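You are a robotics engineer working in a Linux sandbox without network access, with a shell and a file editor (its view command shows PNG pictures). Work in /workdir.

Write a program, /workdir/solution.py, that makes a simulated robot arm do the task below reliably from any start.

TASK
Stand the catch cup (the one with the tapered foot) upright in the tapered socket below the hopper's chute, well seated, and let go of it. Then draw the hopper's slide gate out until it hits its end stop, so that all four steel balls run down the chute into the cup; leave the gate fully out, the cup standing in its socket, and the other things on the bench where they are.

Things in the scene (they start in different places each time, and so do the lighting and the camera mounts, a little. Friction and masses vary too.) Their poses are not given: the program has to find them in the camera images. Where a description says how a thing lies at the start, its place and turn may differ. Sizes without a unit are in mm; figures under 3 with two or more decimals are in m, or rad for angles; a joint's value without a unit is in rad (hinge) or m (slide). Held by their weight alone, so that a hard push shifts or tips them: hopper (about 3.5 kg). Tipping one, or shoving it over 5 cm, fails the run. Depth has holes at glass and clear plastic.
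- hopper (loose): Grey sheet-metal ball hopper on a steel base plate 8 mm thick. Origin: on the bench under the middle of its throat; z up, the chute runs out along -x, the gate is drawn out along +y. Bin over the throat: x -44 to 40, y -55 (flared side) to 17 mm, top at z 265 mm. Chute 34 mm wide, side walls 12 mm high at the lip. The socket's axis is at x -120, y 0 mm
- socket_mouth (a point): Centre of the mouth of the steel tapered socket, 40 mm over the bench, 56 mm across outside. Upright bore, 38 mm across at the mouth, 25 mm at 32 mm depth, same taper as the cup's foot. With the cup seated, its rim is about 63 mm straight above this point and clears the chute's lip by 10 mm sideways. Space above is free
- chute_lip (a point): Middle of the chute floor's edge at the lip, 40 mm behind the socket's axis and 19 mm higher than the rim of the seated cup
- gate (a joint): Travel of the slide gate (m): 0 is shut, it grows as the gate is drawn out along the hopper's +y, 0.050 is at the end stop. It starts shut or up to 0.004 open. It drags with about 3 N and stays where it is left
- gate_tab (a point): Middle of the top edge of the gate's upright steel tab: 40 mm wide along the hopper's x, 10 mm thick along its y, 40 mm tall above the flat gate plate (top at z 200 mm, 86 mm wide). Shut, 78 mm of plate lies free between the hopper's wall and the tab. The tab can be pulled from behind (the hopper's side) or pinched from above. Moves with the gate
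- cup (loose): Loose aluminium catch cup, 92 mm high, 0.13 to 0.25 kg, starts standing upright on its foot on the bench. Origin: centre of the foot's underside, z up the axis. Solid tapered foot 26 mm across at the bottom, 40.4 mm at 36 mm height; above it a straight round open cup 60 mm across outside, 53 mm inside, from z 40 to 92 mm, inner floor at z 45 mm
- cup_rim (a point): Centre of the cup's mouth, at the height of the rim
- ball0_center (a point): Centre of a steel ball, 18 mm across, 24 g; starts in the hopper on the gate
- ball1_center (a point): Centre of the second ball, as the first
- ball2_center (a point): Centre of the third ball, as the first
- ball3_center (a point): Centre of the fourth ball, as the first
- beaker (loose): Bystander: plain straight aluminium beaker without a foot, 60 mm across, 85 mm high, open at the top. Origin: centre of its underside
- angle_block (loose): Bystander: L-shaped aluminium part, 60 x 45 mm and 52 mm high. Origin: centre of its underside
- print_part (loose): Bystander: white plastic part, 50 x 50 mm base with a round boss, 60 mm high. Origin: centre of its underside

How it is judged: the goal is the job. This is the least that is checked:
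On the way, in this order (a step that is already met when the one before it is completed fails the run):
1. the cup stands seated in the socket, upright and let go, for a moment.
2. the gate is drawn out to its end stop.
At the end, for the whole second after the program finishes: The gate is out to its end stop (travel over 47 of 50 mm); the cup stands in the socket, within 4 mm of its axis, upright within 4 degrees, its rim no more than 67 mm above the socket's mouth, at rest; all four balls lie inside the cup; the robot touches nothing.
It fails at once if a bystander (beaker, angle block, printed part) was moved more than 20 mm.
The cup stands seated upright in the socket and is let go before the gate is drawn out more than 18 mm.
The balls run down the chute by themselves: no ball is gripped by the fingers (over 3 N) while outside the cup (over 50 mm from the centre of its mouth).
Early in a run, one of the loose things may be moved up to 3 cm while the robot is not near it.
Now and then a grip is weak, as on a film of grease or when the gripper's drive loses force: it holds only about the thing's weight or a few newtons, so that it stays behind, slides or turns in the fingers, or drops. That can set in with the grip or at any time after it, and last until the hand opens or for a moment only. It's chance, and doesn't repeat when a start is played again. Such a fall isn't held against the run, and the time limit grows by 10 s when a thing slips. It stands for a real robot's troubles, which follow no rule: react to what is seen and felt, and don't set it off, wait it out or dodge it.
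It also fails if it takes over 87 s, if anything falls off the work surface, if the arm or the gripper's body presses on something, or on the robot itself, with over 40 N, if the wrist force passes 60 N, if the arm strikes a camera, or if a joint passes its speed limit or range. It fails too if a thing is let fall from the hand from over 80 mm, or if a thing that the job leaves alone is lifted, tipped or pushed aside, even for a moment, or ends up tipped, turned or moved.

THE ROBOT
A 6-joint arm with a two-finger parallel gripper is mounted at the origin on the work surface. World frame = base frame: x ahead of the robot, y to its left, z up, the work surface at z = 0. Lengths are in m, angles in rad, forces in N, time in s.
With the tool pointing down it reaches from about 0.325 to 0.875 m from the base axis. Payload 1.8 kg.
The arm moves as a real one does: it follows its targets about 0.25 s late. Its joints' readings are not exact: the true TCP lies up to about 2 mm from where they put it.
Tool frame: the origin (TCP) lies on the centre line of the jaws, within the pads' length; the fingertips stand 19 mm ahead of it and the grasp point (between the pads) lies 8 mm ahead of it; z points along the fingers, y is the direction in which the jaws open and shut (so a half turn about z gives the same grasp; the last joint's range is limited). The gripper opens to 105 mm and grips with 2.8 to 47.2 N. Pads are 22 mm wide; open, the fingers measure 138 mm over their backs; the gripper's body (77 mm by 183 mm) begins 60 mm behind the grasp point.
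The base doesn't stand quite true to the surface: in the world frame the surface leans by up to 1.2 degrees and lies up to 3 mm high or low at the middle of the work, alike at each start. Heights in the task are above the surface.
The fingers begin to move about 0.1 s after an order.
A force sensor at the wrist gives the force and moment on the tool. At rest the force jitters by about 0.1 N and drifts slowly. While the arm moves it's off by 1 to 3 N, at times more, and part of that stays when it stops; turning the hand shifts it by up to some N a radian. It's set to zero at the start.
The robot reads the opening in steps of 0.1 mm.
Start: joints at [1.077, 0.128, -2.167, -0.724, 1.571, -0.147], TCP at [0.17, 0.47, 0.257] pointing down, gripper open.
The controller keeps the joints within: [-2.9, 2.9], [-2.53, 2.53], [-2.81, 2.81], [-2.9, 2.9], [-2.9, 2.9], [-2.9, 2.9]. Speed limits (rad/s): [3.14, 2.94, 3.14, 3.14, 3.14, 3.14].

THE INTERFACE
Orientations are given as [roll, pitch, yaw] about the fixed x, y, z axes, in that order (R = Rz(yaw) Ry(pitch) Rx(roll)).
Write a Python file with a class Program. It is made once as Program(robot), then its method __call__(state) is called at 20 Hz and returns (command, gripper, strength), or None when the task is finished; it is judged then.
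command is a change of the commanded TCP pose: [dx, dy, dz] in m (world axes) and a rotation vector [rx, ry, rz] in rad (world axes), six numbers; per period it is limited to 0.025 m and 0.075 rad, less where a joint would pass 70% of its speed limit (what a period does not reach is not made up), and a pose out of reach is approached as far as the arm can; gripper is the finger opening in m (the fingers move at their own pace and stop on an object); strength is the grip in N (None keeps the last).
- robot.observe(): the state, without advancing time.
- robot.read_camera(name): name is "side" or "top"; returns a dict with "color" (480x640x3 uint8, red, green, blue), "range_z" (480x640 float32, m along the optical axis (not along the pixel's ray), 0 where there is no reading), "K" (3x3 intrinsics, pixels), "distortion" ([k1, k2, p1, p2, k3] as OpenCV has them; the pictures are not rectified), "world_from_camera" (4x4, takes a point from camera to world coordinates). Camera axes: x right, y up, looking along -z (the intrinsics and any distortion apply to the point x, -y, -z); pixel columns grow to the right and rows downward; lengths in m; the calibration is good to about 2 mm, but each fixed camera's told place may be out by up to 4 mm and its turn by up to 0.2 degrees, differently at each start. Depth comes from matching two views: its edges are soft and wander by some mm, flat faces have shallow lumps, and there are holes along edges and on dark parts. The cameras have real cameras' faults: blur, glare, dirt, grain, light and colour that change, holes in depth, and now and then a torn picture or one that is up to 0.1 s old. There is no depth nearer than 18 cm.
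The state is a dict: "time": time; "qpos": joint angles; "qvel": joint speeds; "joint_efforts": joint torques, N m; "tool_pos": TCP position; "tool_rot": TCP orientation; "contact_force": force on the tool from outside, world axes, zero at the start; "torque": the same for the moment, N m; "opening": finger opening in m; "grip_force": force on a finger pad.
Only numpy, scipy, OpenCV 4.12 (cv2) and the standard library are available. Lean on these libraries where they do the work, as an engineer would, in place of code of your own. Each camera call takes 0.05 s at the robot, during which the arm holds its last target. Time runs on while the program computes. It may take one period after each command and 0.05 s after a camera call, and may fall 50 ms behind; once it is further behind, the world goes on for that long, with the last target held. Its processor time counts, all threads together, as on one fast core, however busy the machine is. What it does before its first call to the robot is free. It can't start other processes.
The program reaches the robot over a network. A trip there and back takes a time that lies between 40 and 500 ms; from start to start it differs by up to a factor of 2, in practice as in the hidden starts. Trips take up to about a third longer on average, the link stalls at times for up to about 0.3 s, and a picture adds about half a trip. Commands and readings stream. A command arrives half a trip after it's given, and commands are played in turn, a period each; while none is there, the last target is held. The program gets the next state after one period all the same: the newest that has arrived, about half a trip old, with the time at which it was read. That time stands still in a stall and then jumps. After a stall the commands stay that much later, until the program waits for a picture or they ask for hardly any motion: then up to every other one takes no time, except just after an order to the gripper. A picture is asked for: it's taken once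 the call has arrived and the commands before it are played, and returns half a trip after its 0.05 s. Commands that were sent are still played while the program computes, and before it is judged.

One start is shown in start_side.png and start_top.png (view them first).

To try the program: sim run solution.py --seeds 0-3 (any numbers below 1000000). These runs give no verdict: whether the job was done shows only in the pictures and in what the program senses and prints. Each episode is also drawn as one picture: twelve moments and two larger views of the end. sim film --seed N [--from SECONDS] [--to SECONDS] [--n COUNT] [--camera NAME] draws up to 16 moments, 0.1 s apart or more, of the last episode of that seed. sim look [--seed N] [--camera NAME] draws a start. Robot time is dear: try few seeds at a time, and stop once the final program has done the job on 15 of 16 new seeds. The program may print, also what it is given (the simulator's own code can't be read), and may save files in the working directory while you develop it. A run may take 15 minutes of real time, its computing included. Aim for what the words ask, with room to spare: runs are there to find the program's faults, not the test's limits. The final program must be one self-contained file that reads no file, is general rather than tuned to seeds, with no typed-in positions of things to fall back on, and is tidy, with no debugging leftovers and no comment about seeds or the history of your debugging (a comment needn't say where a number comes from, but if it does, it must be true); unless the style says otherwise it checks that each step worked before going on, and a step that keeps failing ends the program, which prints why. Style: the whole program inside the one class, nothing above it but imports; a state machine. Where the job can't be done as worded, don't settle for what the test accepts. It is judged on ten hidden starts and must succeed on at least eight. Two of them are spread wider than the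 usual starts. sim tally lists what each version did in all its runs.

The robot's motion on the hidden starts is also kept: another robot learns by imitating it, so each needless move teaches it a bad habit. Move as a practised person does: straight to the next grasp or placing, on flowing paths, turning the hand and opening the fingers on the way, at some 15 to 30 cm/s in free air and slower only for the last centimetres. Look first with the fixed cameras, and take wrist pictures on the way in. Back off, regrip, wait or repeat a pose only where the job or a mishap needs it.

View /workdir/start_side.png

View /workdir/start_top.png

```bash
cd /workdir; ls -la; sim --help; sim run --help; sim look --help; sim film --help; nproc; python3 -V
```

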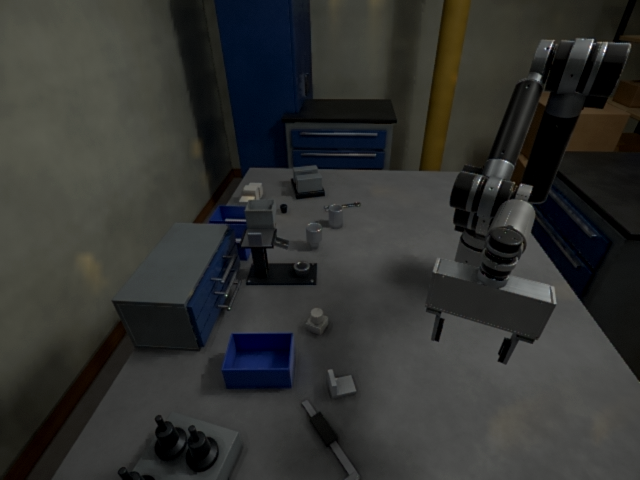

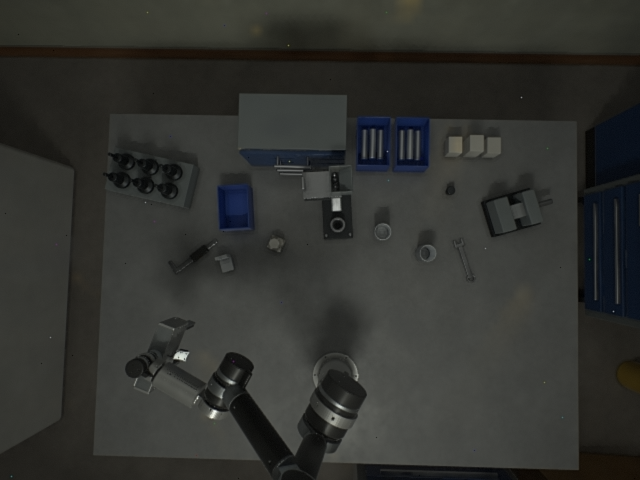

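```text
total 604
drwxr-xr-x  3 agent agent   4096 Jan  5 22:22 .
drwxr-xr-x 23 root  root    4096 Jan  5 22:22 ..
drwxr-xr-x  2 agent agent   4096 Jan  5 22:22 pics
-rw-r--r--  1 agent agent 319465 Jan  1  1970 start_side.png
-rw-r--r--  1 agent agent 286545 Jan  1  1970 start_top.png
usage: sim [-h] {run,look,film,tally} ...

positional arguments:
  {run,look,film,tally}

options:
  -h, --help            show this help message and exit
usage: sim run [-h] [--seeds SEEDS] [--film] program

positional arguments:
  program

options:
  -h, --help     show this help message and exit
  --seeds SEEDS
  --film
usage: sim look [-h] [--seed SEED] [--camera CAMERA]

options:
  -h, --help       show this help message and exit
  --seed SEED
  --camera CAMERA
usage: sim film [-h] [--seed SEED] [--from START] [--to STOP] [--n N]
                [--camera CAMERA]

options:
  -h, --help       show this help message and exit
  --seed SEED
  --from START
  --to STOP
  --n N
  --camera CAMERA
4
Python 3.13.15
```

```bash
cd /workdir; mkdir -p data; cat > cap.py <<'E'
import numpy as np, pickle, time
class Program:
    def __init__(s, robot):
        s.r=robot
    def __call__(s, st):
        out={'state':st,'top':[],'side':[]}
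        for i in range(4):
            for c in ('top','side'):
                out[c].append(s.r.read_camera(c)); print(c,s.r.observe()['time'])
        print(st)
        k=int(abs(out['top'][0]['world_from_camera'][0][3])*1e7)
        print('file',k)
        pickle.dump(out,open('/workdir/data/c%d.pkl'%k,'wb'))
        return None
E
time sim run cap.py --seeds 0-5; ls data pics
```

```text
seed 0: ran (3.01 s)
  peaks (forces smoothed over 0.04 s; joint_speed as a share of its limit): {'wrist_N': 0.01, 'joint_speed': 0.0}
  printed:
    top 0.1667
    side 0.3667
    top 0.5833
    side 0.7917
    top 1.0167
    side 1.225
    top 1.4417
    side 1.6583
    {'time': 0.0, 'qpos': array([ 1.07727033,  0.12880551, -2.16783541, -0.72373238,  1.57080129,
           -0.1467607 ]), 'qvel': array([ 0.00065848, -0.00034588, -0.00135142,  0.00062646, -0.00098514,
           -0.00019158]), 'joint_efforts': array([ 1.77413072e-01, -1.69864555e+01,  1.25050794e+01, -3.27884063e+00,
           -4.27297145e-03,  3.54172269e-03]), 'tool_pos': array([0.16970162, 0.46978204, 0.25660675]), 'tool_rot': array([-3.14127887e+00,  2.08878784e-03,  1.22403135e+00]), 'contact_force': array([0., 0., 0.]), 'torque': array([-3.43765761e-05, -4.83689408e-04,  2.92588753e-04]), 'grip_force': 0.0, 'opening': 0.10536000000000001}
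    file 4121644
seed 1: ran (2.73 s)
  peaks (forces smoothed over 0.04 s; joint_speed as a share of its limit): {'wrist_N': 0.01, 'joint_speed': 0.0}
  printed:
    top 0.1333
    side 0.3083
    top 0.4917
    side 0.6667
    top 0.8417
    side 1.0167
    top 1.2083
    side 1.3917
    {'time': 0.0, 'qpos': array([ 1.0772985 ,  0.12883133, -2.1678747 , -0.72376042,  1.57080925,
           -0.14668618]), 'qvel': array([-9.66141432e-05,  1.86407004e-04, -1.19037048e-03,  1.03546319e-03,
            1.11605546e-03,  7.61175459e-04]), 'joint_efforts': array([ 1.79270360e-01, -1.69976865e+01,  1.25093184e+01, -3.27756870e+00,
            5.19135329e-03,  8.09156958e-03]), 'tool_pos': array([0.16968173, 0.46977777, 0.25658227]), 'tool_rot': array([-3.14126573e+00,  2.12431412e-03,  1.22398502e+00]), 'contact_force': array([0., 0., 0.]), 'torque': array([0.00560624, 0.00373727, 0.00211249]), 'grip_force': 0.0, 'opening': 0.10536000000000001}
    file 3968653
seed 2: ran (2.83 s)
  peaks (forces smoothed over 0.04 s; joint_speed as a share of its limit): {'wrist_N': 0.01, 'joint_speed': 0.0}
  printed:
    top 0.15
    side 0.3333
    top 0.5333
    side 0.7167
    top 0.9083
    side 1.1083
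    top 1.3
    side 1.4833
    {'time': 0.0, 'qpos': array([ 1.07733642,  0.1288323 , -2.16785658, -0.723735  ,  1.5707786 ,
           -0.14666358]), 'qvel': array([-0.00023278, -0.00049534,  0.00043644,  0.00147488,  0.00058696,
           -0.00099448]), 'joint_efforts': array([ 1.77443840e-01, -1.70052361e+01,  1.25047447e+01, -3.27901137e+00,
           -3.49582342e-03, -6.05361505e-03]), 'tool_pos': array([0.16967038, 0.46978345, 0.25658467]), 'tool_rot': array([-3.14129489e+00,  2.13697214e-03,  1.22400034e+00]), 'contact_force': array([0., 0., 0.]), 'torque': array([-8.60620722e-05,  8.14463503e-04,  6.14181595e-04]), 'grip_force': 0.0, 'opening': 0.10536000000000001}
    file 4065029
seed 3: ran (2.49 s)
  peaks (forces smoothed over 0.04 s; joint_speed as a share of its limit): {'wrist_N': 0.01, 'joint_speed': 0.0}
  printed:
    top 0.1167
    side 0.2583
    top 0.4083
    side 0.5583
    top 0.7083
    side 0.8583
    top 1.0083
    side 1.1583
    {'time': 0.0, 'qpos': array([ 1.0773091 ,  0.12882723, -2.16788472, -0.72373821,  1.57084716,
           -0.14670103]), 'qvel': array([-0.00041261,  0.00053949, -0.00013843,  0.00169224, -0.00029038,
           -0.00073806]), 'joint_efforts': array([ 1.70275465e-01, -1.70179202e+01,  1.25028152e+01, -3.26940261e+00,
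            5.45770031e-04, -1.11239436e-03]), 'tool_pos': array([0.16966618, 0.46977569, 0.25657534]), 'tool_rot': array([-3.14122408e+00,  2.14659213e-03,  1.22401047e+00]), 'contact_force': array([0., 0., 0.]), 'torque': array([-0.00441348,  0.00069127,  0.00336451]), 'grip_force': 0.0, 'opening': 0.10536000000000001}
    file 4197503
seed 4: ran (3.08 s)
  peaks (forces smoothed over 0.04 s; joint_speed as a share of its limit): {'wrist_N': 0.01, 'joint_speed': 0.0}
  printed:
    top 0.1667
    side 0.3833
    top 0.6083
    side 0.8333
    top 1.0583
    side 1.2833
    top 1.4917
    side 1.7167
    {'time': 0.0, 'qpos': array([ 1.07730514,  0.12883252, -2.16786453, -0.72371562,  1.57081512,
           -0.14670295]), 'qvel': array([-6.88761028e-06,  2.52489912e-04, -5.68516334e-04,  5.93505051e-04,
           -5.78649639e-04,  6.81580841e-05]), 'joint_efforts': array([ 1.75950186e-01, -1.70118814e+01,  1.25027769e+01, -3.27561493e+00,
           -1.11553484e-02, -4.57096647e-03]), 'tool_pos': array([0.16967536, 0.4697753 , 0.25657709]), 'tool_rot': array([-3.14125465e+00,  2.15888956e-03,  1.22400843e+00]), 'contact_force': array([0., 0., 0.]), 'torque': array([ 0.00078292, -0.00146431,  0.00685227]), 'grip_force': 0.0, 'opening': 0.10536000000000001}
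    file 3974621
seed 5: ran (2.55 s)
  peaks (forces smoothed over 0.04 s; joint_speed as a share of its limit): {'wrist_N': 0.01, 'joint_speed': 0.0}
  printed:
    top 0.125
    side 0.275
    top 0.4333
    side 0.5917
    top 0.75
    side 0.9
    top 1.0583
    side 1.2167
    {'time': 0.0, 'qpos': array([ 1.07731122,  0.12880265, -2.16787186, -0.72378117,  1.57082047,
           -0.14673835]), 'qvel': array([ 0.00040916,  0.00114632, -0.00079028,  0.00010632,  0.00026186,
           -0.00020875]), 'joint_efforts': array([ 1.76797359e-01, -1.70275787e+01,  1.24941983e+01, -3.27166738e+00,
           -1.34540718e-02,  4.10323887e-03]), 'tool_pos': array([0.16967658, 0.46978613, 0.25660193]), 'tool_rot': array([-3.14126216e+00,  2.07094492e-03,  1.22404988e+00]), 'contact_force': array([0., 0., 0.]), 'torque': array([-0.00659457, -0.00231938, -0.00056261]), 'grip_force': 0.0, 'opening': 0.10536000000000001}
    file 4058803
6 run
data:
c3968653.pkl
c3974621.pkl
c4058803.pkl
c4065029.pkl
c4121644.pkl
c4197503.pkl

pics:

real	0m11.374s
user	0m0.022s
sys	0m0.007s
```

```bash
cd /workdir; i=0; for k in 4121644 3968653 4065029 4197503 3974621 4058803; do mv data/c$k.pkl data/s$i.pkl; i=$((i+1)); done
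cat > v.py <<'E'
import numpy as np,pickle,cv2
np.set_printoptions(precision=4,suppress=True)
def cloud(f):
    h,w=f['range_z'].shape
    uv=np.stack(np.meshgrid(np.arange(w),np.arange(h)),-1).reshape(-1,1,2).astype(np.float32)
    n=cv2.undistortPoints(uv,np.array(f['K']),np.array(f['distortion'])).reshape(h,w,2)
    z=f['range_z'];P=np.stack([n[...,0]*z,-n[...,1]*z,-z],-1)
    T=np.array(f['world_from_camera'])
    W=P@T[:3,:3].T+T[:3,3];W[z==0]=np.nan
    return W
def load(i): return pickle.load(open(f'data/s{i}.pkl','rb'))
if __name__=='__main__':
  ims=[]
  for i in range(6):
    d=load(i)
    if i<2:
      for c in('top','side'):
        f=d[c][0];print(f.keys(),f['K'],f['distortion'],f['world_from_camera'],sep='\n')
    ims.append(np.hstack([cv2.resize(d['top'][0]['color'][90:330,140:540],None,fx=1.5,fy=1.5),cv2.resize(d['side'][0]['color'][160:400,160:440],None,fx=1.5,fy=1.5)]))
  cv2.imwrite('a.png',np.hstack([np.vstack(ims[:3]),np.vstack(ims[3:])])[...,::-1])
E
python3 v.py; python3 -c "import matplotlib"
```

View /workdir/a.png

```text
dict_keys(['color', 'range_z', 'K', 'distortion', 'world_from_camera'])
[[347.22     0.     337.1933]
 [  0.     347.22   243.2133]
 [  0.       0.       1.    ]]
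[0. 0. 0. 0. 0.]
[[-0.0059  0.997  -0.0769  0.4122]
 [-0.9999 -0.0068 -0.0122 -0.0338]
 [-0.0127  0.0768  0.997   1.2927]
 [ 0.      0.      0.      1.    ]]
dict_keys(['color', 'range_z', 'K', 'distortion', 'world_from_camera'])
[[351.7333   0.     324.14  ]
 [  0.     351.7333 235.1933]
 [  0.       0.       1.    ]]
[0. 0. 0. 0. 0.]
[[-0.9931  0.0678 -0.0955  0.3928]
 [-0.1171 -0.5597  0.8204  0.921 ]
 [ 0.0022  0.8259  0.5638  0.8011]
 [ 0.      0.      0.      1.    ]]
dict_keys(['color', 'range_z', 'K', 'distortion', 'world_from_camera'])
[[347.22     0.     337.1933]
 [  0.     347.22   243.2133]
 [  0.       0.       1.    ]]
[0. 0. 0. 0. 0.]
[[-0.0201  0.996  -0.0867  0.3969]
 [-0.9997 -0.0214 -0.0143 -0.0243]
 [-0.0161  0.0863  0.9961  1.3153]
 [ 0.      0.      0.      1.    ]]
dict_keys(['color', 'range_z', 'K', 'distortion', 'world_from_camera'])
[[351.7333   0.     324.14  ]
 [  0.     351.7333 235.1933]
 [  0.       0.       1.    ]]
[0. 0. 0. 0. 0.]
[[-0.9954  0.025  -0.092   0.3922]
 [-0.0897 -0.5718  0.8155  0.9353]
 [-0.0322  0.82    0.5714  0.8155]
 [ 0.      0.      0.      1.    ]]
Traceback (most recent call last):
  File "<string>", line 1, in <module>
    import matplotlib
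ModuleNotFoundError: No module named 'matplotlib'
```

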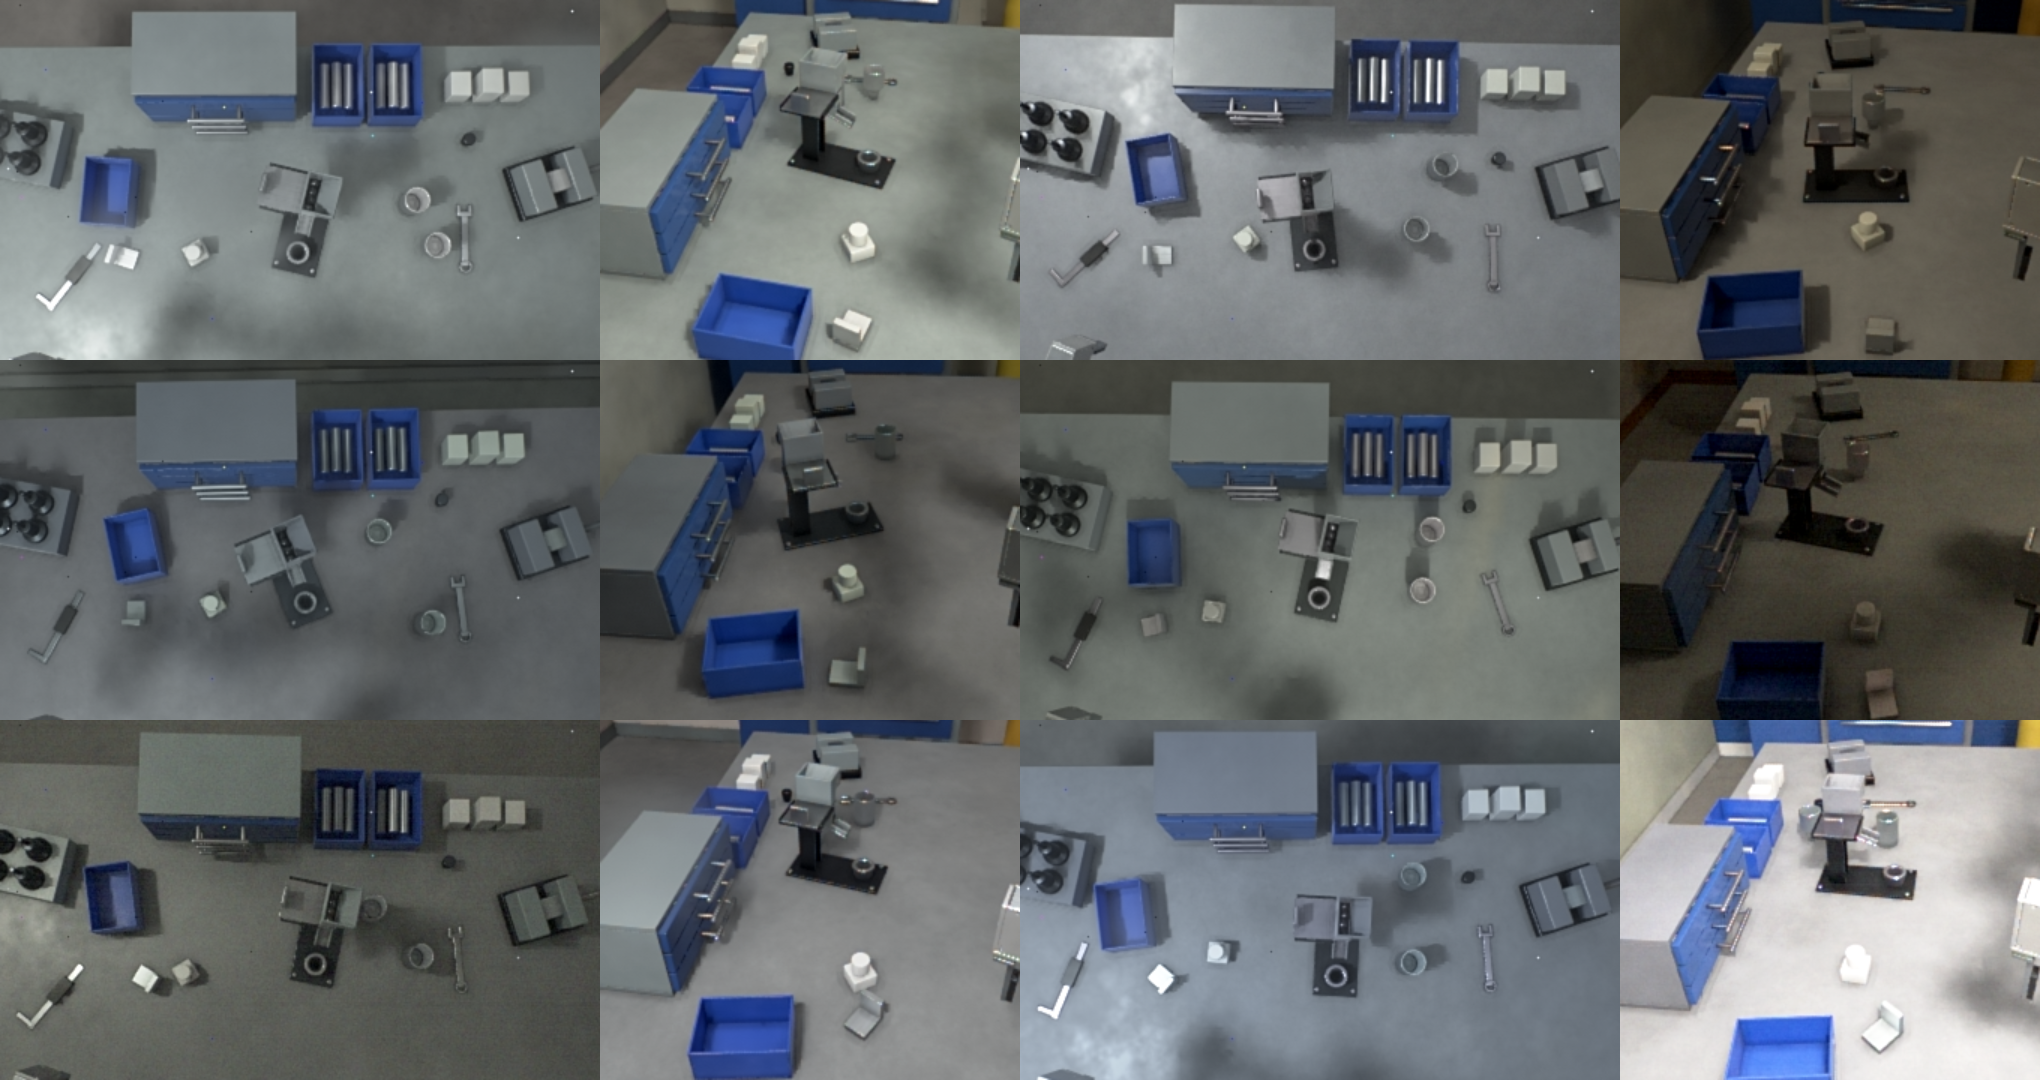

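```bash
cd /workdir; cat > v2.py <<'E'
from v import *
import sys
rows=[]
def col(h,m=0.27):
    c=cv2.applyColorMap(np.uint8(np.clip((np.nan_to_num(h)+.01)/m,0,1)*255),cv2.COLORMAP_TURBO);c[np.isnan(h)]=0;return c
up=lambda a:cv2.resize(a,None,fx=4,fy=4,interpolation=cv2.INTER_NEAREST)
if __name__=='__main__':
  for i in range(3):
    d=load(i);s=np.s_[170:290,290:450]
    rows.append(np.hstack([up(d['top'][0]['color'][s][...,::-1]),up(col(cloud(d['top'][0])[s][...,2])),up(col(cloud(d['top'][1])[s][...,2],.12))]))
  cv2.imwrite('a.png',np.vstack(rows))
  rows=[]
  for i in range(3):
    d=load(i);s=np.s_[175:295,240:400]
    rows.append(np.hstack([up(d['side'][0]['color'][s][...,::-1]),up(col(cloud(d['side'][0])[s][...,2])),up(col(cloud(d['side'][1])[s][...,2],.12))]))
  cv2.imwrite('b.png',np.vstack(rows))
E
python3 v2.py
```

View /workdir/a.png

View /workdir/b.png

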